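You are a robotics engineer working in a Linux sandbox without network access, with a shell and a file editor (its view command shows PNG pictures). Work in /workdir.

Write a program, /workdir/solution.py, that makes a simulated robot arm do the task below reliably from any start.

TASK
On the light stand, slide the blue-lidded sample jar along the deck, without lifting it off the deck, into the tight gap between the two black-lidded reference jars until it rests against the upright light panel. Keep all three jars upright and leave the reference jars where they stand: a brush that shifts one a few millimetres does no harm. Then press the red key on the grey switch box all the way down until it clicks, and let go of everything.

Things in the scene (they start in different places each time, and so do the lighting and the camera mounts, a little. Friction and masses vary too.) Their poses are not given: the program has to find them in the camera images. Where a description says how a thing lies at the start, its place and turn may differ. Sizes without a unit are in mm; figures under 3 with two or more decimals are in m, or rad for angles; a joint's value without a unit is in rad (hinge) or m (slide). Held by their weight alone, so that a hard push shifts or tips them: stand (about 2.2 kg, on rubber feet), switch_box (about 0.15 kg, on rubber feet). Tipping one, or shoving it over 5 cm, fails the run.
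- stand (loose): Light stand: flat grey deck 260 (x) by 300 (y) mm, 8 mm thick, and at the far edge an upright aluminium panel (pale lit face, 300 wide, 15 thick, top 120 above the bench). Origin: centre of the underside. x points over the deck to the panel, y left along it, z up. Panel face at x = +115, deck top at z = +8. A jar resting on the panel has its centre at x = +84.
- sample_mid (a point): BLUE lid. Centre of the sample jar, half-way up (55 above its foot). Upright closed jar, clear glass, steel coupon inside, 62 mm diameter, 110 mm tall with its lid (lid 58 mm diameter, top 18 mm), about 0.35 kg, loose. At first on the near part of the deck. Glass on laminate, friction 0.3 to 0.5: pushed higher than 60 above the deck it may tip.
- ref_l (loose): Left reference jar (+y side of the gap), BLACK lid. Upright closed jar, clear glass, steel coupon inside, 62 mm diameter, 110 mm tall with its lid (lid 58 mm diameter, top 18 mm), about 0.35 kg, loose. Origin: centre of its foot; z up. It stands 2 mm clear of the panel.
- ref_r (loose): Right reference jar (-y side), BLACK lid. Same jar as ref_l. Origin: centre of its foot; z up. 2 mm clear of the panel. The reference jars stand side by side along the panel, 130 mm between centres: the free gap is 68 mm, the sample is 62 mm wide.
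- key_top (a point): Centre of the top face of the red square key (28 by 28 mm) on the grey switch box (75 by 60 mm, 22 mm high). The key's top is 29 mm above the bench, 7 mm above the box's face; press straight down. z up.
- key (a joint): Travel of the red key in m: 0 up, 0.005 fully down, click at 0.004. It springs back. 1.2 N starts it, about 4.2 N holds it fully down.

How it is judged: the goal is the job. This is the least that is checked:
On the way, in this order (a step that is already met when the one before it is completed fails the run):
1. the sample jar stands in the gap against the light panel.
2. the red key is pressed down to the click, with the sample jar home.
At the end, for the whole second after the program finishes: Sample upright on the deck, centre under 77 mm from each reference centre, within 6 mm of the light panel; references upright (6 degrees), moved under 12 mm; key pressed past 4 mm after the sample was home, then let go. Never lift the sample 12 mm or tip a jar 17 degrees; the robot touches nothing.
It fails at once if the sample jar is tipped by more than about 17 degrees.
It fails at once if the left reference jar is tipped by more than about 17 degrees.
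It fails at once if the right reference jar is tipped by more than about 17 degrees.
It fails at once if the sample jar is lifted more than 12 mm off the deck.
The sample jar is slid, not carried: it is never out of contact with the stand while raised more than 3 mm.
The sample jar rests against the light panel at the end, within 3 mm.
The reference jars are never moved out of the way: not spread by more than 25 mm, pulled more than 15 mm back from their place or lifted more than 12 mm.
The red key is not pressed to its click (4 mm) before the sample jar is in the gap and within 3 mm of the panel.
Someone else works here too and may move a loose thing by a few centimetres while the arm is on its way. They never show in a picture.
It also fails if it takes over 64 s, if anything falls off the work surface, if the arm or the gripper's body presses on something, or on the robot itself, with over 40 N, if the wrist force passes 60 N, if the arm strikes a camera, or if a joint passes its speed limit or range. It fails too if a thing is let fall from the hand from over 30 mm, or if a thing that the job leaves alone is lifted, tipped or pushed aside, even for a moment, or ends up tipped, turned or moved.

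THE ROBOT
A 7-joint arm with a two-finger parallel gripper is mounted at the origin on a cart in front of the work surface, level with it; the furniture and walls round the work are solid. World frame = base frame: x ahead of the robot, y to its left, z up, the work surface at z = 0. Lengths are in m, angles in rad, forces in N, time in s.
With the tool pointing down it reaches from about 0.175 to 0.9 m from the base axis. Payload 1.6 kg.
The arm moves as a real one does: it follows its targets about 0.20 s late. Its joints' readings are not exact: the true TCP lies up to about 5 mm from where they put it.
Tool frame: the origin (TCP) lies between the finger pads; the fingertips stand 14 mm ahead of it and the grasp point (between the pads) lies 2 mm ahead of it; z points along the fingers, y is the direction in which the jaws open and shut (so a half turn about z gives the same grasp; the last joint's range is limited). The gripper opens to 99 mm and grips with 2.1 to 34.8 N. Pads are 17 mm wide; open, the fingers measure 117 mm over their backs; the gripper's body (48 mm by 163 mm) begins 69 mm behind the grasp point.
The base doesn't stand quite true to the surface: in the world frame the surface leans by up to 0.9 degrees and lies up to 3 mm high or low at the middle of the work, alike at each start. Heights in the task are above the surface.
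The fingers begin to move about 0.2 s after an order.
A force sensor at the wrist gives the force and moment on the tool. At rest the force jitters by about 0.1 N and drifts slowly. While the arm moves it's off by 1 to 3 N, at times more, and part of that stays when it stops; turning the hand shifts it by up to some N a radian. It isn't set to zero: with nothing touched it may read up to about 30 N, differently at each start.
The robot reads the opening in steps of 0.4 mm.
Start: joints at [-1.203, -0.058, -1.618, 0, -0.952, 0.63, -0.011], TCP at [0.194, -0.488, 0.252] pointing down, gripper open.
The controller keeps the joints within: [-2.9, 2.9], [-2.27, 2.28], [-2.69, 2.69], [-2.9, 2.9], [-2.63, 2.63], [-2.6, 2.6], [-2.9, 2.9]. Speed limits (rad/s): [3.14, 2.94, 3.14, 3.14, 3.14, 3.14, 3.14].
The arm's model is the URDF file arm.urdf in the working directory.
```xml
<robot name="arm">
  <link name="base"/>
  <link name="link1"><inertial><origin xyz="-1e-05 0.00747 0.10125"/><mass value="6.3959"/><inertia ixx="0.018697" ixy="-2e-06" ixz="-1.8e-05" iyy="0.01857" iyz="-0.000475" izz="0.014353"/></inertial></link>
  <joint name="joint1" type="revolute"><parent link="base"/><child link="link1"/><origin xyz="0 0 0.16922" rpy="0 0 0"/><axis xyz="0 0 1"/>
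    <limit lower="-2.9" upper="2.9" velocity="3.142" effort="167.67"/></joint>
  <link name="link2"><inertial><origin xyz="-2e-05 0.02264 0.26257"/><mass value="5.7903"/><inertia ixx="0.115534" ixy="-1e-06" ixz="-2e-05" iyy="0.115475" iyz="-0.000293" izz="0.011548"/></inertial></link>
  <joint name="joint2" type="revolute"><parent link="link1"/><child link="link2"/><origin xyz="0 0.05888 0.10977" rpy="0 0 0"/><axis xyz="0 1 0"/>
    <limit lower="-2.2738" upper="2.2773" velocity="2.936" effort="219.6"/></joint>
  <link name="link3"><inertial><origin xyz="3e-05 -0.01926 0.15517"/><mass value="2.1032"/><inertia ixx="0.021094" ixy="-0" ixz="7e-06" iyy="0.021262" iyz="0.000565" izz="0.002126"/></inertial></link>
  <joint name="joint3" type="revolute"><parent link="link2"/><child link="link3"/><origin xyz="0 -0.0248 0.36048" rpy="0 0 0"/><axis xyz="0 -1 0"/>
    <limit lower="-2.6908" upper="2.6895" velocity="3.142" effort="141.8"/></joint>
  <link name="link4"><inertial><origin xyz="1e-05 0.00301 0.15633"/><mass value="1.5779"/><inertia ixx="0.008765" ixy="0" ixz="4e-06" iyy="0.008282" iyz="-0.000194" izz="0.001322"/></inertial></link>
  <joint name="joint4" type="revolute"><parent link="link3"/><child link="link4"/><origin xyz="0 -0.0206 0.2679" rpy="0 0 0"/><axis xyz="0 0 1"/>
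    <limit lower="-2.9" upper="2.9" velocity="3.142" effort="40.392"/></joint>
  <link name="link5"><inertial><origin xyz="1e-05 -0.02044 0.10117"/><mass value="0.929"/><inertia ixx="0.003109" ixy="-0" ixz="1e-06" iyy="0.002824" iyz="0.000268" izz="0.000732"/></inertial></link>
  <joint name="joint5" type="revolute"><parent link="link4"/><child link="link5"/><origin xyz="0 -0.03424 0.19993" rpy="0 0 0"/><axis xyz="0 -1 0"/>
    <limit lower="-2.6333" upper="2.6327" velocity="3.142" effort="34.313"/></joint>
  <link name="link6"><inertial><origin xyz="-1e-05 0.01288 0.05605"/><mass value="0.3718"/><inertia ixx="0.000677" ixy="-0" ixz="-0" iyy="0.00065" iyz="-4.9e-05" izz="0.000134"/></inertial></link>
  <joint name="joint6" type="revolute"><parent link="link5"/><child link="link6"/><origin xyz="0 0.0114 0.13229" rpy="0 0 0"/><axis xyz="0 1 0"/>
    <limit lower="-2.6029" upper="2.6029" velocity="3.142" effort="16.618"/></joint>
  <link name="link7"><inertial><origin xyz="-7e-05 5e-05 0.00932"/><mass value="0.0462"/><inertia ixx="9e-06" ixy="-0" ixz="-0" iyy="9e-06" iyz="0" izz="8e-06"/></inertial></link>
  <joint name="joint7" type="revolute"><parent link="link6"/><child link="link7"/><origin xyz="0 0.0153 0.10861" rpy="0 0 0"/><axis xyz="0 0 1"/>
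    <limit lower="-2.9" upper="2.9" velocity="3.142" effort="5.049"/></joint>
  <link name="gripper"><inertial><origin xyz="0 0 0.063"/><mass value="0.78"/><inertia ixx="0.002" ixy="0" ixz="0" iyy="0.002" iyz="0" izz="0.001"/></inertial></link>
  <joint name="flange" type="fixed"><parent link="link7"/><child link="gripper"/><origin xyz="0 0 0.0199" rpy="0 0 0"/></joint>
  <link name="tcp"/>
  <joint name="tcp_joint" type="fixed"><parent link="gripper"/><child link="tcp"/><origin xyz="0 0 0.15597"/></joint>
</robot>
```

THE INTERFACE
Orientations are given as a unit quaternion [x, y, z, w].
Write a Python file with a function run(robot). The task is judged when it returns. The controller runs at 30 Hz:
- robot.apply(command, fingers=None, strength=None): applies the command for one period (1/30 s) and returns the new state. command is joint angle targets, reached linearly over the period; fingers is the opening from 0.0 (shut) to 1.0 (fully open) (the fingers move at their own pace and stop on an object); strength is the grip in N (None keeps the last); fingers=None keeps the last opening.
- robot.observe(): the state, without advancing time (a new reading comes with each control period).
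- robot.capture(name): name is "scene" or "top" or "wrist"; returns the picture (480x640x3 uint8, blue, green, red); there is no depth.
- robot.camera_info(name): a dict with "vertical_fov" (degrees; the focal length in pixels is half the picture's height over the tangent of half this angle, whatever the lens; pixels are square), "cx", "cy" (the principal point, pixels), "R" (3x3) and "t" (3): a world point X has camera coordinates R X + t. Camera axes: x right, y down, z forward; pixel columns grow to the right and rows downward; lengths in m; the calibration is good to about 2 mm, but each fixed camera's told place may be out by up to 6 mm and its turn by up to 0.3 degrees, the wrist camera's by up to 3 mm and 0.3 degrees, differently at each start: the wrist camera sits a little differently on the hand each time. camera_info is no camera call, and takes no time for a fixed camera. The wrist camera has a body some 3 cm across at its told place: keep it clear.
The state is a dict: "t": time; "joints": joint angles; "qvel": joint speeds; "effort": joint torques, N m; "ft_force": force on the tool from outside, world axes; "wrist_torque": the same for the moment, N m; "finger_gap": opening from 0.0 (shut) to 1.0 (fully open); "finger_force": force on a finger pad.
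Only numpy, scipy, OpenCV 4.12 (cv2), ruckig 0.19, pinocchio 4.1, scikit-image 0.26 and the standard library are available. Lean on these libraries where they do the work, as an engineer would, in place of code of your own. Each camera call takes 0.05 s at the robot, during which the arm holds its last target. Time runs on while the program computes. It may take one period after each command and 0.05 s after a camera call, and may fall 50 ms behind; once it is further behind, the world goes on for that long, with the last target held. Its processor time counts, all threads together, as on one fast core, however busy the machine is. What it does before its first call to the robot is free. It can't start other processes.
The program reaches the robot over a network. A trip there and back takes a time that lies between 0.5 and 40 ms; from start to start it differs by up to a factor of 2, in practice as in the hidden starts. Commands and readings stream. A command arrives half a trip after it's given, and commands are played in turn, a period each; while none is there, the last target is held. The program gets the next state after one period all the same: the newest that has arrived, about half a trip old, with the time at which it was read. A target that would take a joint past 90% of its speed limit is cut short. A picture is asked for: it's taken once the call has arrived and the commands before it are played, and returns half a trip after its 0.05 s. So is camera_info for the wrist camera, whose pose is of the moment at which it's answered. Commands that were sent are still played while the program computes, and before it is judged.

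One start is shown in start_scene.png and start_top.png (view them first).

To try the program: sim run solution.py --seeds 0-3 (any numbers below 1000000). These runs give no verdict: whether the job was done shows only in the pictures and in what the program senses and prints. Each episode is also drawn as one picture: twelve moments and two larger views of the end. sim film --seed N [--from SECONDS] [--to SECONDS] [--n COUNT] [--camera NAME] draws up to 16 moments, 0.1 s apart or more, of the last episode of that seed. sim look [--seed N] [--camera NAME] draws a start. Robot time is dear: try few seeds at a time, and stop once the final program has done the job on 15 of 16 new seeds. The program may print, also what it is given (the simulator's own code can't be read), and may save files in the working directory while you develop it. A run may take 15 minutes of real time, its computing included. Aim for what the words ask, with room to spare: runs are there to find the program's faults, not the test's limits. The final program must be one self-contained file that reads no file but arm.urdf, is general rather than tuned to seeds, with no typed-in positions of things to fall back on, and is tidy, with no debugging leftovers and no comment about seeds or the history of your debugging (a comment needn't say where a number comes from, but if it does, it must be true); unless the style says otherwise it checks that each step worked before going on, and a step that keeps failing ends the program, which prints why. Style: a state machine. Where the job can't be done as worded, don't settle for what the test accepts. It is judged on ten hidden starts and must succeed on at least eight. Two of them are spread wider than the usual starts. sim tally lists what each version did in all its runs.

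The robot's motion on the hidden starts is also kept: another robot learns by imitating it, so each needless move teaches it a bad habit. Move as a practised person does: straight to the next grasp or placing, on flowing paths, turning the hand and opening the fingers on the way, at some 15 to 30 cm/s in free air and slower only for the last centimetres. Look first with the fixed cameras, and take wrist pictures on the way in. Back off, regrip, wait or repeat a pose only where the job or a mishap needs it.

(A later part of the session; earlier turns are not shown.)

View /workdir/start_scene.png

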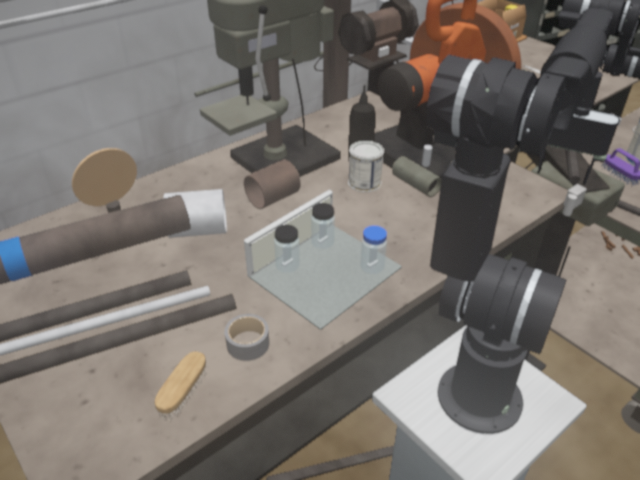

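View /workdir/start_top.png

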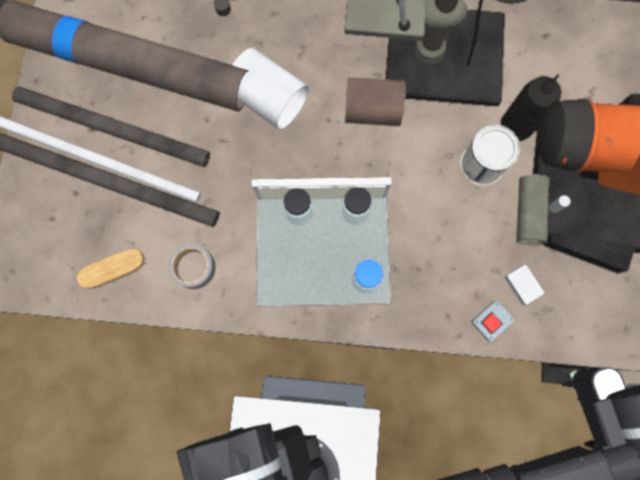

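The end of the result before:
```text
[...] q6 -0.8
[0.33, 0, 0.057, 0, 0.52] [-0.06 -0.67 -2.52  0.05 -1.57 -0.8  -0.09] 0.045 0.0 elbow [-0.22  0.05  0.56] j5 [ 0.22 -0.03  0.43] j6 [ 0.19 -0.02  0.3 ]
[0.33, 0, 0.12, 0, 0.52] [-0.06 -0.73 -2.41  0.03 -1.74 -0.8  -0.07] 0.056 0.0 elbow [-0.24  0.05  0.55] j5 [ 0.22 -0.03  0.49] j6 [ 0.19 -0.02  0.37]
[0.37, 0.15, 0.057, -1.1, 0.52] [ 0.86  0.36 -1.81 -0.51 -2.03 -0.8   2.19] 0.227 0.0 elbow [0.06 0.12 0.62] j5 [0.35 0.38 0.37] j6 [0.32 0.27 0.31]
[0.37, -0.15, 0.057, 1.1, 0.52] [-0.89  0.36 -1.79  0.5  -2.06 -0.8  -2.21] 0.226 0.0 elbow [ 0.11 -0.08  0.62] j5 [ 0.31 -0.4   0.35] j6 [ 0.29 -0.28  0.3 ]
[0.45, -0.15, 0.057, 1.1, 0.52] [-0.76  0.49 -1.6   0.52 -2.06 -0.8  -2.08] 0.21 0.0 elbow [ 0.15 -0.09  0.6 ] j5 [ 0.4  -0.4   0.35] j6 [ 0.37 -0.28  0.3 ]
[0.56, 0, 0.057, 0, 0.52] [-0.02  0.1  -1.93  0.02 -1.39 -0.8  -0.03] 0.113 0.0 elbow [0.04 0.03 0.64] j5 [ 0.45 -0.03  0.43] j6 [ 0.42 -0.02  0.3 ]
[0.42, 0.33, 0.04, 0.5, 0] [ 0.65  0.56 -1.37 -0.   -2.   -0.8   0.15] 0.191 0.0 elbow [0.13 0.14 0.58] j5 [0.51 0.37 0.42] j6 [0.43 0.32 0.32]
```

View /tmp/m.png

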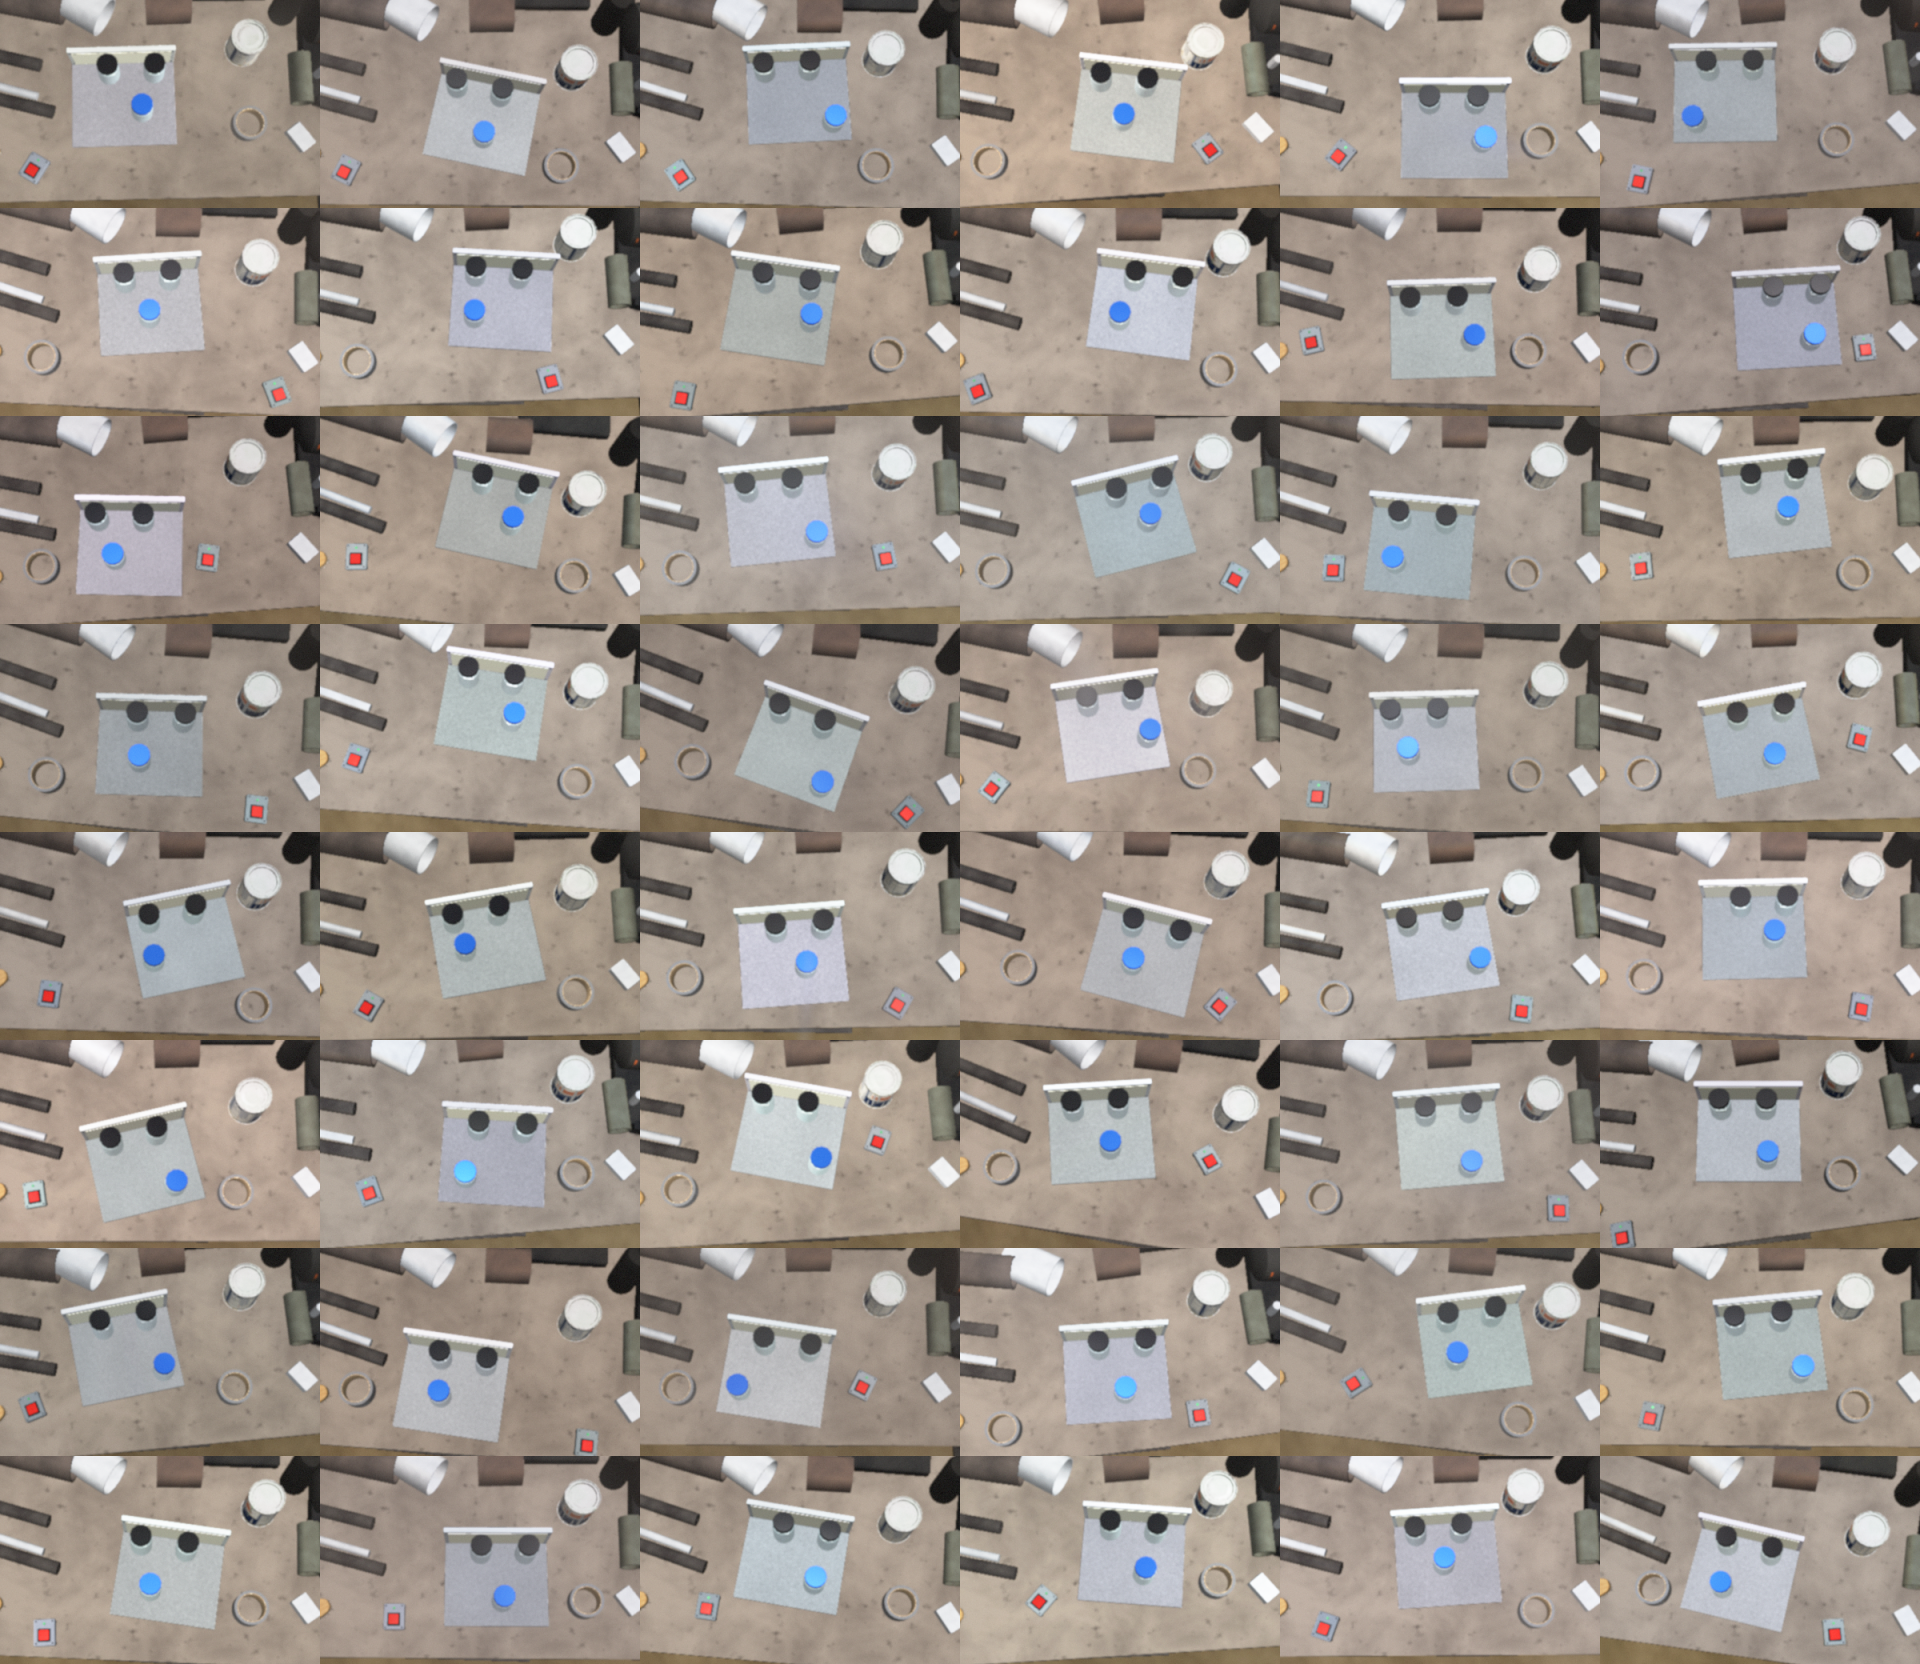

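```bash
cd /workdir; cat > solution.py <<'E'
"""Slide the sample jar into the gap on the light stand, then press the red key.

The jar is never gripped.  The hand leans back and pushes it low down with the two
half-open fingertips, which hold it like a V and leave room for the reference jars.

States: SURVEY -> APPROACH -> SLIDE -> SEAT -> WITHDRAW -> REACH_KEY -> PRESS -> done.
A hand pose is (x, y, z, yaw, tilt, fold): the TCP, the direction in which the hand faces,
how far it leans back, and the angle of the arm's spare wrist joint.
"""
from collections import Counter, deque
from dataclasses import dataclass
from itertools import combinations

import cv2
import numpy as np
import pinocchio as pin
from scipy.interpolate import BSpline
from scipy.optimize import least_squares

cv2.setNumThreads(1)

# The things (m).
JAR_RADIUS = 0.031
LID_RADIUS = 0.029
LID_DEPTH = 0.018
LID_Z = 0.118
REF_SPACING = 0.130
HOME_X = 0.002                # a jar on the panel stands this far beyond the references
PANEL_X = 0.033               # panel face, from the line through the references
PANEL_REACH = 0.190           # the panel ends within this distance of the gap
KEY_SIDE = 0.028
KEY_Z = 0.029
KEY_TRAVEL = 0.005

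# The robot.
PERIOD = 1 / 30
SHUTTER = 0.05                # a picture is this much older than the state that follows it
STALL = 0.07                  # typical pause in the commands for one picture
TIP_AHEAD = 0.014
BODY_HALF = np.array([0.024, 0.082])
FINGER_ROW = 288              # the fingers lie below this row of a wrist picture
SPARE_JOINT = 5
FOLD = -0.45                  # spare joint angle that keeps the elbow off its limit

# The push.
PUSH_TILT = np.radians(26)
PUSH_OPENING = 0.42
PUSH_DROP = 0.062             # TCP below the lid top: the tips touch some 40 mm above the deck
CRADLE = 0.036                # TCP to the centre of a jar lying in the fingertips
SLIP_ANGLE = np.radians(22)   # the hand may face this far off the jar's course
STANDOFF = 0.030
TURN_RADIUS = 0.045
MOUTH_X = -0.030              # from here on the jar runs straight along the gap's axis
CREEP_ROOM = 0.005
CRUISE_ABOVE_LIDS = 0.125

# Speeds (m/s), acceleration (m/s^2) and forces (N).
FREE_SPEED = 0.28
SLIDE_SPEED = 0.09
TOUCH_SPEED = 0.045
CREEP_SPEED = 0.014
ACCELERATION = 0.5
BUMP_FORCE = 14.0
PANEL_FORCE = 4.0
KEY_FORCE = 7.0
TRIES = 3


class Mishap(Exception):
    """A step did not go as planned."""


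def unit(angle):
    return np.array([np.cos(angle), np.sin(angle)])


def turn(angle):
    return np.array([[np.cos(angle), -np.sin(angle)], [np.sin(angle), np.cos(angle)]])


def hand_pose(xy, z, yaw, tilt):
    return np.array([xy[0], xy[1], z, yaw, tilt, FOLD])


def shifted(pose, ahead=0.0, up=0.0):
    """The pose moved level along the hand's facing, and upward."""
    return pose + np.r_[ahead * unit(pose[3]), up, 0, 0, 0]


# ---------------------------------------------------------------------------- vision

@dataclass
class Gap:
    """Frame midway between the reference lids: x toward the panel, y along it."""
    centre: np.ndarray
    yaw: float

    @classmethod
    def between(cls, a, b, sample):
        """The gap of two lids; the panel is on the side that faces away from the robot."""
        centre = (a + b) / 2
        normal = np.array([a[1] - b[1], b[0] - a[0]])
        normal *= np.sign(normal @ centre[:2])
        return cls(centre, np.arctan2(normal[1], normal[0]))

    def local(self, point):
        return (point[:2] - self.centre[:2]) @ turn(self.yaw)

    def world(self, local):
        return self.centre[:2] + np.asarray(local) @ turn(self.yaw).T


class View:
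    """A picture and the pose of the camera that took it."""

    def __init__(self, image, info, pose, on_hand):
        self.image = image
        self.hsv = cv2.cvtColor(image, cv2.COLOR_BGR2HSV)
        self.focal = image.shape[0] / 2 / np.tan(np.radians(info["vertical_fov"]) / 2)
        self.principal = np.array([info["cx"], info["cy"]])
        self.rotation, self.origin = pose.rotation, pose.translation
        self.on_hand = on_hand

    def cast(self, pixels, z):
        """Where the rays through these pixels meet the level plane at height z."""
        rays = np.c_[(pixels - self.principal) / self.focal, np.ones(len(pixels))] @ self.rotation.T
        return self.origin[:2] + rays[:, :2] * ((z - self.origin[2]) / rays[:, 2:])

    def outlines(self, mask, z, least, most, last_row=None):
        """Outline pixels of each blob whose area at height z is in range, less the cut edges."""
        rows, columns = last_row or mask.shape[0], mask.shape[1]
        for contour in cv2.findContours(mask[:rows], cv2.RETR_EXTERNAL, cv2.CHAIN_APPROX_NONE)[0]:
            if len(contour) < 24:
                continue
            pixels = contour[:, 0].astype(float)
            pixels = pixels[::max(1, len(pixels) // 80)]
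            area = cv2.contourArea(self.cast(pixels, z).astype(np.float32))
            inside = ((pixels > 1) & (pixels < [columns - 2, rows - 2])).all(axis=1)
            if least < area < most and inside.sum() >= 20:
                yield pixels[inside]

    def fit_lid(self, pixels, z):
        """Fit a lid's silhouette to outline pixels: (centre of its top, misfit), or None."""
        flat = self.cast(pixels, z)
        slopes = (flat - self.origin[:2]) / (z - self.origin[2])
        skirt = -LID_DEPTH * slopes
        distance = np.linalg.norm(np.r_[flat.mean(axis=0), z] - self.origin)
        pixel = distance / self.focal
        noise = max(0.6 * pixel, 0.0004)
        height_doubt = 0.008 if self.on_hand else 0.0005

        def misses(lid):
            top = self.origin[:2] + slopes * (lid[2] - self.origin[2]) - lid[:2]
            along = np.clip(-(top * skirt).sum(axis=1) / ((skirt ** 2).sum(axis=1) + 1e-12), 0, 1)
            reach = np.linalg.norm(top + along[:, None] * skirt, axis=1)
            return (reach + pixel / 2 - LID_RADIUS) / noise

        circle = np.linalg.lstsq(np.c_[2 * flat, np.ones(len(flat))], (flat ** 2).sum(axis=1), rcond=None)[0]
        if not 0.6 * LID_RADIUS < np.linalg.norm(flat - circle[:2], axis=1).mean() < 1.6 * LID_RADIUS:
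            return None
        lid = least_squares(lambda lid: np.r_[misses(lid), 2 * (lid[2] - z) / height_doubt],
                            np.r_[circle[:2] - skirt.mean(axis=0) / 2, z],
                            loss="soft_l1", x_scale=0.001, ftol=1e-4, max_nfev=15).x
        errors = np.abs(misses(lid))
        good = errors < 2
        spokes = flat[good] - lid[:2]
        sectors = len(np.unique(np.floor(np.arctan2(spokes[:, 1], spokes[:, 0]) / np.radians(30))))
        if good.mean() < 0.7 or sectors < (5 if self.on_hand else 9) or abs(lid[2] - z) > 0.02:
            return None
        return lid, np.minimum(errors, 3).mean()

    def lids(self, masks, z, last_row=None):
        """Lids found in any of the masks, each once, the best fitting first."""
        area = np.pi * LID_RADIUS ** 2
        least, most = (0.25, 2.2) if self.on_hand else (0.7, 1.7)
        fits = [self.fit_lid(pixels, z) for mask in masks
                for pixels in self.outlines(mask, z, least * area, most * area, last_row)]
        found = []
        for lid, _ in sorted(filter(None, fits), key=lambda fit: fit[1]):
            if all(np.linalg.norm(lid[:2] - other[:2]) > LID_RADIUS for other in found):
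                found.append(lid)
        return found

    def blue_lids(self, z):
        return self.lids([cv2.inRange(self.hsv, (90, least, 40), (125, 255, 255)) for least in (90, 130)], z)

    def black_lids(self, z):
        brightness = np.ascontiguousarray(self.hsv[..., 2])
        usual = np.percentile(brightness[:FINGER_ROW:4, ::4], 60)
        colourless = ~cv2.inRange(self.hsv, (90, 130, 40), (125, 255, 255))
        masks = [cv2.inRange(brightness, 0, share * usual) & colourless for share in (0.35, 0.5, 0.62, 0.72)]
        return self.lids(masks, z, FINGER_ROW if self.on_hand else None)

    def keys(self, z):
        """Centres of the red squares of the key's size."""
        mask = cv2.inRange(self.hsv, (0, 100, 110), (7, 255, 255)) | cv2.inRange(self.hsv, (170, 100, 110), (180, 255, 255))
        found = []
        for pixels in self.outlines(mask, z, 0.5 * KEY_SIDE ** 2, 1.8 * KEY_SIDE ** 2):
            flat = self.cast(pixels, z).astype(np.float32)
            centre, sides, _ = cv2.minAreaRect(flat * 1000)
            sides = np.array(sides) / 1000
            if np.abs(sides - KEY_SIDE).max() < 0.007 and cv2.contourArea(flat) > 0.75 * sides.prod():
                found.append(np.r_[np.array(centre) / 1000, z])
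        return found


def nearest(points, expected, within):
    points = [p for p in points if np.linalg.norm(p[:2] - expected[:2]) < within]
    return min(points, key=lambda p: np.linalg.norm(p[:2] - expected[:2]), default=None)


def find_gaps(view, z):
    return [Gap.between(a, b, None) for a, b in combinations(view.black_lids(z), 2)
            if abs(np.linalg.norm(a[:2] - b[:2]) - REF_SPACING) < 0.012]


def find_jars(view):
    """The sample and the gap in a fixed camera's picture, or None."""
    samples = view.blue_lids(LID_Z)
    for gap in find_gaps(view, LID_Z):
        for sample in samples:
            x, y = gap.local(sample)
            if -0.23 < x < 0.02 and abs(y) < 0.2:
                return sample, gap
    return None


# ---------------------------------------------------------------------------- motion

POSE_WEIGHTS = np.array([1, 1, 1, 0.11, 0.11, 0.08])   # m of path that a unit of each counts as


def spline(*controls):
    """A flowing path from the first pose to the last that rounds off those between."""
    knots = np.r_[0, 0, np.linspace(0, 1, len(controls) - 1), 1, 1]
    return BSpline(knots, np.array(controls), 2)(np.linspace(0, 1, 200))


class Path:
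    """Hand poses, addressed by the distance that is left to go."""

    def __init__(self, poses):
        self.poses = poses
        steps = np.linalg.norm(np.diff(poses, axis=0) * POSE_WEIGHTS, axis=1) + 1e-9
        self.left = np.r_[np.cumsum(steps[::-1])[::-1], 0]
        self.index = np.arange(len(poses))

    def index_at(self, left):
        return np.interp(-left, -self.left, self.index)

    def at(self, left):
        return np.array([np.interp(-left, -self.left, column) for column in self.poses.T])


class Arm:
    """Streams hand poses to the robot and takes its pictures."""

    def __init__(self, robot):
        self.model = pin.buildModelFromUrdf("arm.urdf")
        self.data = self.model.createData()
        self.tcp = self.model.getFrameId("tcp")
        self.robot = robot
        self.wrist_info = robot.camera_info("wrist")
        self.state = robot.observe()
        self.joints = np.array(self.state["joints"])
        self.mount = self.frame(self.joints).inverse() * self.camera_pose(self.wrist_info)
        self.pose = self.pose_of(self.joints)
        self.speed = 0.0
        self.fingers = None
        self.forces = deque([np.array(self.state["ft_force"])], maxlen=30)

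    @staticmethod
    def camera_pose(info):
        return pin.SE3(np.array(info["R"]), np.array(info["t"])).inverse()

    def frame(self, joints):
        pin.framesForwardKinematics(self.model, self.data, joints)
        return self.data.oMf[self.tcp].copy()

    def pose_of(self, joints):
        frame = self.frame(joints)
        jaws, fingers = frame.rotation[:, 1], frame.rotation[:, 2]
        yaw = np.arctan2(-jaws[0], jaws[1])
        return np.r_[frame.translation, yaw, np.arctan2(fingers[:2] @ unit(yaw), -fingers[2]), joints[SPARE_JOINT]]

    def measured_pose(self):
        return self.pose_of(np.array(self.state["joints"]))

    def solve(self, pose):
        rotation = pin.rpy.rpyToMatrix(0, np.pi - pose[4], pose[3])
        joints = self.joints.copy()
        joints[SPARE_JOINT] = pose[5]
        for _ in range(4):
            frame = self.frame(joints)
            error = np.r_[pose[:3] - frame.translation, pin.log3(rotation @ frame.rotation.T)]
            jacobian = pin.computeFrameJacobian(self.model, self.data, joints, self.tcp, pin.LOCAL_WORLD_ALIGNED).copy()
            jacobian[:, SPARE_JOINT] = 0
            joints += jacobian.T @ np.linalg.solve(jacobian @ jacobian.T + 1e-6 * np.eye(6), error)
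        if np.abs(error).max() > 0.002 or (np.abs(joints) > self.model.upperPositionLimit - 0.01).any():
            raise Mishap("the pose is out of the arm's reach")
        return joints

    def command(self, pose):
        self.joints, self.pose = self.solve(pose), pose
        self.state = self.robot.apply(self.joints, fingers=self.fingers)
        self.forces.append(np.array(self.state["ft_force"]))

    def halt(self):
        """Stop where the arm is now, which is short of where it was last sent."""
        self.speed = 0.0
        self.command(self.measured_pose())

    def look(self, camera):
        """Take a picture; a wrist picture is placed by the joint angles at its moment."""
        if camera != "wrist":
            info = self.robot.camera_info(camera)
            return View(self.robot.capture(camera), info, self.camera_pose(info), False)
        before = self.state
        image = self.robot.capture(camera)
        after = self.state = self.robot.observe()
        share = np.clip(1 - SHUTTER / max(after["t"] - before["t"], SHUTTER), 0, 1)
        joints = (1 - share) * np.array(before["joints"]) + share * np.array(after["joints"])
        self.pose_at_picture = self.pose_of(joints)
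        return View(image, self.wrist_info, self.frame(joints) * self.mount, True)

    def follow(self, plan, speed, end_speed, looks=(), on_look=None, feel=True):
        """Run along plan()'s poses.

        `speed` gives the top speed for the distance left.  At each of the distances `looks`
        a wrist picture goes to on_look; the path is then planned anew, and eased into.
        """
        path = Path(plan())
        left = path.left[0]
        looks = [distance for distance in looks if distance < left]
        offset, offset_rate = self.pose - path.poses[0], np.zeros(6)
        just_looked = False
        while left > 0:
            look_now = bool(looks) and left <= looks[0]
            # The steps on either side of a picture make up for its pause.
            dt = PERIOD + STALL / 2 * (look_now + just_looked)
            braking = np.sqrt(end_speed ** 2 + 1.2 * ACCELERATION * left)
            catching_up = 1 + (np.linalg.norm(offset * POSE_WEIGHTS) / max(0.15 * left, 0.003)) ** 2
            wanted = min(speed(left), braking) / catching_up
            self.speed += np.clip(wanted - self.speed, -3 * ACCELERATION * dt, ACCELERATION * dt)
            left = max(left - self.speed * dt, 0.0)
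            offset, offset_rate = settle(offset, offset_rate, dt)
            self.command(path.at(left) + offset)
            if feel and np.linalg.norm(np.mean(list(self.forces)[-2:], axis=0) - np.median(self.forces, axis=0)) > BUMP_FORCE:
                raise Mishap("the hand met something on its way")
            just_looked = look_now
            if look_now:
                looks.pop(0)
                on_look(self.look("wrist"))
                index = path.index_at(left)
                path = Path(plan())
                left = np.interp(index, path.index, path.left)
                offset = self.pose - path.at(left)

    def creep(self, direction, distance, force, speed=CREEP_SPEED):
        """Edge along a direction until something pushes back with this force; False if nothing does."""
        start, travelled, loads = self.pose, 0.0, []
        while travelled < distance:
            travelled += speed * PERIOD
            self.command(start + np.r_[travelled * direction, 0, 0, 0])
            loads.append(-self.forces[-1] @ direction)
            if len(loads) > 6 and np.mean(loads[-2:]) - np.median(loads[:6]) > force:
                self.speed = 0.0
                return True
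        self.speed = 0.0
        return False


def settle(offset, rate, dt, stiffness=11.0):
    """One step of a critically damped decay to zero."""
    drift = rate + stiffness * offset
    decay = np.exp(-stiffness * dt)
    return (offset + drift * dt) * decay, (rate - stiffness * drift * dt) * decay


def slide_course(start):
    """The jar's way in the gap's frame, as points and headings: straight, a bend, then straight in."""
    end_x = HOME_X - CREEP_ROOM
    side, aside = np.sign(start[1]) or 1.0, abs(start[1])
    mouth_x = min(max(MOUTH_X, start[0] + 0.02), end_x - 0.001)
    run = max(mouth_x - start[0], 0.001)
    radius = min(max(TURN_RADIUS, 0.45 * run), 0.9 * (run ** 2 + aside ** 2) / (2 * aside + 1e-6), 0.9 * run)
    bend = np.arctan2(aside - radius, run) + np.arcsin(radius / np.hypot(run, aside - radius))
    angles = np.linspace(bend, 0, 40)
    arc = np.c_[mouth_x - radius * np.sin(angles), side * radius * (1 - np.cos(angles))]
    points = np.vstack([np.linspace(start, arc[0], 40, endpoint=False), arc,
                        np.linspace(arc[-1], [end_x, 0], 21)[1:]])
    return points, -side * np.r_[np.full(40, bend), angles, np.zeros(20)]


def slide_facings(points, headings):
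    """The hand's facing along the course: turning evenly, and only as far as the push needs."""
    travelled = np.r_[0, np.cumsum(np.linalg.norm(np.diff(points, axis=0), axis=1))]
    needed = headings - SLIP_ANGLE * np.tanh(headings / SLIP_ANGLE)
    weights = np.exp(-0.5 * ((travelled[:, None] - travelled) / 0.012) ** 2) * (np.gradient(travelled) + 1e-9)
    return weights @ needed / weights.sum(axis=1)


# ---------------------------------------------------------------------------- the job

class Job:
    """The state machine: each state is a method that returns the next one."""

    def __init__(self, robot):
        self.arm = Arm(robot)
        self.sample = self.gap = self.key = None
        self.cradle = np.array([CRADLE, 0.0])
        self.failures = Counter()

    def run(self):
        state = self.survey
        while state:
            try:
                state = state()
            except Mishap as mishap:
                name = state.__name__
                self.failures[name] += 1
                print(f"{name}: {mishap}")
                self.arm.halt()
                if self.failures[name] >= TRIES:
                    print(f"giving up: {name} failed {TRIES} times")
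                    return
                state = self.survey if state == self.survey else self.back_off
        print("done: the sample is home and the key was pressed")

    # States

    def survey(self):
        jars = key = None
        for camera in ("top", "scene"):
            view = self.arm.look(camera)
            jars = jars or find_jars(view)
            key = next(iter(view.keys(KEY_Z)), None) if key is None else key
            if jars and key is not None:
                (self.sample, self.gap), self.key = jars, key
                return self.approach
        raise Mishap("the red key is not in sight" if jars else "the three jars are not in sight")

    def approach(self):
        start = self.arm.pose
        self.arm.fingers = PUSH_OPENING

        def plan():
            touch = self.push_poses(self.sample)[0]
            behind = shifted(touch, ahead=-STANDOFF)
            return spline(start, shifted(behind, up=PUSH_DROP + CRUISE_ABOVE_LIDS),
                          shifted(behind, up=PUSH_DROP + 0.02), behind, touch)

        self.arm.follow(plan, lambda left: FREE_SPEED, TOUCH_SPEED, (0.20, 0.135, 0.075, 0.025), self.track_jars)
        return self.slide

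    def slide(self):
        start = self.gap.local(self.sample)
        self.arm.follow(lambda: self.push_poses(self.gap.world(start)),
                        lambda left: min(SLIDE_SPEED, 0.025 + 1.2 * left), CREEP_SPEED,
                        (0.045, 0.024), self.track_slide)
        return self.seat

    def seat(self):
        if not self.arm.creep(np.r_[unit(self.gap.yaw), 0], 0.02, PANEL_FORCE):
            raise Mishap("the jar did not meet the panel")
        self.arm.halt()
        return self.withdraw

    def withdraw(self):
        start = self.arm.pose
        clear = shifted(start, ahead=-0.03)
        self.arm.follow(lambda: spline(start, clear, shifted(clear, up=PUSH_DROP + 0.05)),
                        lambda left: FREE_SPEED, 0.18, feel=False)
        self.track_jars(self.arm.look("wrist"))
        print("home", self.gap.local(self.sample))
        return self.reach_key

    def reach_key(self):
        start = self.arm.pose
        self.arm.fingers = 0.0
        yaw = self.key_facing()
        self.key[2] = self.gap.centre[2] - LID_Z + KEY_Z
        height = max(start[2], self.gap.centre[2] + 0.09)

        def plan():
            ready = hand_pose(self.key, self.key[2] + TIP_AHEAD + 0.008, yaw, 0.0)
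            return spline(start, shifted(start, up=height - start[2]), shifted(ready, up=height - ready[2]),
                          shifted(ready, up=0.05), ready)

        self.arm.follow(plan, lambda left: FREE_SPEED, 0.02, (0.16, 0.10, 0.05), self.track_key)
        return self.press

    def press(self):
        if not self.arm.creep(np.array([0, 0, -1.0]), 0.028, KEY_FORCE):
            raise Mishap("the key did not bottom out")
        self.arm.halt()
        start = self.arm.pose
        self.arm.follow(lambda: spline(start, shifted(start, up=0.03), shifted(start, up=0.06)),
                        lambda left: FREE_SPEED, 0.01, feel=False)
        return None

    def back_off(self):
        raise SystemExit

    # Helpers

    def push_poses(self, start):
        points, headings = slide_course(self.gap.local(start))
        yaws = self.gap.yaw + slide_facings(points, headings)
        return np.array([hand_pose(xy - turn(yaw) @ self.cradle, self.sample[2] - PUSH_DROP, yaw, PUSH_TILT)
                         for xy, yaw in zip(self.gap.world(points), yaws)])

    def track_jars(self, view):
        sample = nearest(view.blue_lids(self.sample[2]), self.sample, 0.25)
        if sample is not None:
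            self.sample = sample
        gaps = find_gaps(view, self.sample[2])
        if gaps:
            self.gap = gaps[0]
        print("look", round(self.arm.state["t"], 2), self.arm.pose_at_picture.round(4), sample, gaps)

    def track_slide(self, view):
        self.track_jars(view)
        hand = self.arm.pose_at_picture
        self.cradle = (self.sample[:2] - hand[:2]) @ turn(hand[3])
        print("cradle", self.cradle, self.gap.local(self.sample))

    def track_key(self, view):
        key = nearest(view.keys(self.key[2]), self.key, 0.12)
        print("key", key, self.key)
        if key is not None:
            self.key = key

    def key_facing(self):
        """The hand's facing over the key: the least turn that keeps its body off the jars and panel."""
        rim = JAR_RADIUS * unit(np.linspace(0, 2 * np.pi, 16)).T
        panel = np.c_[np.full(40, PANEL_X), np.linspace(-PANEL_REACH, PANEL_REACH, 40)]
        tall = np.vstack([rim + [0, REF_SPACING / 2], rim - [0, REF_SPACING / 2], panel]) - self.gap.local(self.key)

        def merit(angle):
            outside = np.maximum(np.abs(tall @ turn(angle)) - BODY_HALF, 0)
            return min(np.linalg.norm(outside, axis=1).min(), 0.03) - 0.005 * abs(angle)

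        return self.gap.yaw + max(np.radians(np.arange(-90, 91, 10)), key=merit)


def run(robot):
    Job(robot).run()
E
cat > dev/top.py <<'E'
import sys,glob,pickle,time;sys.path.insert(0,'.')
from solution import *
np.set_printoptions(precision=3,suppress=True,linewidth=200)
i=pickle.load(open(sorted(glob.glob('data/probe*'))[0],'rb'))['top'][1]
for f in sorted(glob.glob('data/top/*'))+['pics/look_%d.png'%k for k in range(2,14)]+['start_top.png']:
    t=time.process_time()
    v=View(cv2.imread(f),i,Arm.camera_pose(i),False);j=find_jars(v);k=v.keys(KEY_Z);t=time.process_time()-t
    if not j or len(k)!=1:print(f,'FAIL',v.blue_lids(LID_Z),v.black_lids(LID_Z),k);continue
    s,g=j;print(f,s[:2],g.centre[:2],round(np.degrees(g.yaw)),'S',g.local(s),'K',g.local(k[0]),len(v.blue_lids(LID_Z)),len(v.black_lids(LID_Z)),round(t,3),round(np.degrees(slide_course(g.local(s))[1][0])))
E
python3 dev/top.py
```

```text
data/top/20.png FAIL [array([0.516, 0.001, 0.118])] [] [array([0.353, 0.308, 0.029])]
data/top/21.png [ 0.442 -0.056] [ 0.574 -0.047] -13 S [-0.127 -0.039] K [-0.306  0.316] 1 2 0.042 24
data/top/22.png FAIL [array([ 0.484, -0.141,  0.118])] [array([0.632, 0.049, 0.118])] [array([0.334, 0.284, 0.029])]
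data/top/23.png [ 0.489 -0.056] [ 0.595 -0.06 ] -8 S [-0.105 -0.011] K [-0.163 -0.261] 1 2 0.047 9
data/top/24.png [ 0.426 -0.164] [ 0.538 -0.083] -1 S [-0.111 -0.083] K [-0.154  0.317] 1 2 0.037 56
data/top/25.png [0.488 0.132] [0.638 0.032] 0 S [-0.15   0.099] K [-0.317  0.256] 1 2 0.043 -46
data/top/26.png FAIL [array([ 0.523, -0.019,  0.118])] [] [array([ 0.295, -0.369,  0.029])]
data/top/27.png [ 0.522 -0.033] [ 0.638 -0.101] -4 S [-0.121  0.059] K [-0.293 -0.163] 1 2 0.04 -38
data/top/28.png [ 0.511 -0.077] [ 0.616 -0.013] -10 S [-0.092 -0.081] K [-0.363  0.235] 1 2 0.052 69
data/top/29.png [ 0.516 -0.046] [ 0.62  -0.155] -9 S [-0.119  0.091] K [-0.375  0.449] 1 2 0.053 -54
data/top/30.png [ 0.453 -0.136] [ 0.559 -0.031] 1 S [-0.107 -0.104] K [-0.103  0.345] 1 2 0.053 65
data/top/31.png FAIL [array([ 0.455, -0.189,  0.118])] [] [array([ 0.42 , -0.34 ,  0.029])]
data/top/32.png [0.429 0.079] [0.538 0.062] -2 S [-0.11   0.013] K [-0.111 -0.245] 1 2 0.041 -10
data/top/33.png [ 0.523 -0.135] [ 0.629 -0.118] -13 S [-0.099 -0.04 ] K [-0.292  0.36 ] 1 2 0.058 37
data/top/34.png [ 0.484 -0.09 ] [0.627 0.036] 5 S [-0.153 -0.114] K [-0.236 -0.302] 1 2 0.043 49
data/top/35.png [ 0.532 -0.128] [ 0.619 -0.101] 13 S [-0.091 -0.007] K [-0.314 -0.194] 1 2 0.042 7
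data/top/36.png [0.421 0.079] [ 0.536 -0.001] -6 S [-0.123  0.067] K [-0.167  0.236] 1 2 0.047 -41
data/top/37.png [ 0.55  -0.123] [ 0.651 -0.088] 5 S [-0.104 -0.025] K [-0.214  0.395] 1 2 0.048 21
data/top/38.png [0.445 0.01 ] [ 0.559 -0.051] -3 S [-0.117  0.055] K [-0.253 -0.271] 1 2 0.051 -37
data/top/39.png FAIL [array([ 0.555, -0.139,  0.118])] [] [array([0.448, 0.305, 0.029])]
data/top/40.png [ 0.373 -0.102] [ 0.561 -0.054] -21 S [-0.158 -0.113] K [-0.154 -0.361] 1 2 0.056 48
data/top/41.png FAIL [array([ 0.511, -0.127,  0.118])] [array([ 0.622, -0.085,  0.118])] [array([0.367, 0.31 , 0.029])]
data/top/42.png FAIL [array([0.465, 0.039, 0.118])] [] [array([0.346, 0.294, 0.029])]
data/top/43.png [ 0.447 -0.084] [ 0.571 -0.05 ] 10 S [-0.128 -0.013] K [-0.123 -0.261] 1 2 0.045 8
data/top/44.png [ 0.465 -0.03 ] [ 0.588 -0.081] 11 S [-0.112  0.074] K [-0.152  0.38 ] 1 2 0.048 -51
data/top/45.png [ 0.496 -0.007] [ 0.588 -0.037] 9 S [-0.086  0.045] K [-0.201  0.341] 1 2 0.046 -53
data/top/46.png [ 0.447 -0.063] [ 0.555 -0.046] 3 S [-0.109 -0.011] K [-0.237 -0.253] 1 2 0.048 8
data/top/47.png [ 0.456 -0.081] [ 0.547 -0.146] -16 S [-0.105  0.038] K [-0.163 -0.224] 1 2 0.044 -31
data/top/48.png [ 0.456 -0.151] [ 0.576 -0.021] 7 S [-0.135 -0.114] K [-0.289 -0.212] 1 2 0.041 55
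data/top/49.png FAIL [array([ 0.532, -0.086,  0.118])] [] [array([ 0.322, -0.322,  0.029])]
data/top/50.png [ 0.418 -0.088] [0.55  0.023] 12 S [-0.154 -0.08 ] K [-0.097  0.309] 1 2 0.044 37
data/top/51.png [ 0.443 -0.006] [ 0.574 -0.109] -4 S [-0.138  0.093] K [-0.203  0.356] 1 2 0.046 -47
data/top/52.png FAIL [array([ 0.479, -0.102,  0.118])] [] [array([ 0.534, -0.268,  0.029])]
data/top/53.png [ 0.525 -0.022] [0.64  0.019] 3 S [-0.117 -0.035] K [-0.176 -0.311] 1 2 0.054 25
data/top/54.png FAIL [array([ 0.469, -0.129,  0.118])] [] [array([ 0.339, -0.372,  0.029])]
data/top/55.png [ 0.496 -0.067] [ 0.643 -0.003] -1 S [-0.146 -0.066] K [-0.371  0.332] 1 2 0.046 33
data/top/56.png [ 0.485 -0.057] [0.619 0.051] 11 S [-0.152 -0.081] K [-0.188  0.298] 1 2 0.054 38
data/top/57.png [0.415 0.064] [ 0.512 -0.002] -10 S [-0.106  0.049] K [-0.187 -0.368] 1 2 0.046 -39
data/top/58.png FAIL [array([0.432, 0.119, 0.118])] [array([ 0.537, -0.077,  0.118])] [array([ 0.428, -0.219,  0.029])]
data/top/59.png [ 0.422 -0.059] [ 0.55  -0.053] 3 S [-0.128 -0.   ] K [-0.21  -0.202] 1 2 0.046 0
data/top/60.png [ 0.514 -0.093] [ 0.631 -0.135] 6 S [-0.111  0.055] K [-0.147  0.349] 1 2 0.035 -40
data/top/61.png [ 0.477 -0.16 ] [ 0.623 -0.044] 5 S [-0.154 -0.104] K [-0.247  0.324] 1 2 0.043 46
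data/top/62.png [ 0.452 -0.019] [ 0.573 -0.06 ] -9 S [-0.126  0.02 ] K [-0.297  0.29 ] 1 2 0.049 -13
data/top/63.png [ 0.419 -0.109] [ 0.555 -0.114] -1 S [-0.136  0.002] K [-0.193  0.304] 1 2 0.043 -1
data/top/64.png [ 0.469 -0.087] [ 0.608 -0.067] -11 S [-0.133 -0.046] K [-0.259  0.237] 1 3 0.045 26
data/top/65.png [ 0.495 -0.114] [ 0.62  -0.086] -5 S [-0.123 -0.039] K [-0.226  0.247] 1 2 0.044 25
data/top/66.png FAIL [array([ 0.523, -0.059,  0.118])] [array([0.609, 0.019, 0.118])] [array([0.345, 0.277, 0.029])]
data/top/67.png [0.46  0.058] [ 0.566 -0.019] -15 S [-0.123  0.048] K [-0.18  -0.285] 1 3 0.048 -31
pics/look_2.png [ 0.523 -0.08 ] [ 0.614 -0.062] 13 S [-0.093  0.002] K [-0.109  0.336] 1 2 0.044 -2
pics/look_3.png [0.452 0.025] [ 0.586 -0.013] -11 S [-0.139  0.011] K [-0.235  0.279] 1 2 0.042 -6
pics/look_4.png [ 0.493 -0.081] [ 0.63  -0.071] 2 S [-0.138 -0.005] K [-0.18  -0.278] 1 2 0.047 3
pics/look_5.png [0.5   0.011] [ 0.593 -0.08 ] -9 S [-0.107  0.076] K [-0.284  0.253] 1 2 0.045 -55
pics/look_6.png [0.484 0.027] [ 0.609 -0.016] -5 S [-0.129  0.031] K [-0.223 -0.215] 1 2 0.039 -19
pics/look_7.png FAIL [array([0.427, 0.11 , 0.118])] [array([ 0.555, -0.006,  0.118])] [array([ 0.375, -0.293,  0.029])]
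pics/look_8.png [0.571 0.056] [0.636 0.049] -8 S [-0.066 -0.002] K [-0.184 -0.32 ] 1 2 0.038 4
pics/look_9.png [ 0.455 -0.043] [0.561 0.028] 12 S [-0.119 -0.046] K [-0.133  0.277] 1 2 0.04 31
pics/look_10.png FAIL [array([0.514, 0.035, 0.118])] [array([0.638, 0.077, 0.118])] [array([0.364, 0.34 , 0.029])]
pics/look_11.png FAIL [array([0.449, 0.1  , 0.118])] [array([ 0.58 , -0.051,  0.118])] [array([ 0.493, -0.299,  0.029])]
pics/look_12.png [0.475 0.025] [0.574 0.04 ] -15 S [-0.092 -0.04 ] K [-0.126 -0.417] 1 2 0.048 42
pics/look_13.png [0.5   0.004] [ 0.616 -0.026] -11 S [-0.12   0.008] K [-0.117 -0.244] 1 2 0.041 -5
start_top.png [ 0.4   -0.104] [ 0.558 -0.021] 0 S [-0.157 -0.084] K [-0.262 -0.356] 1 2 0.038 38
```

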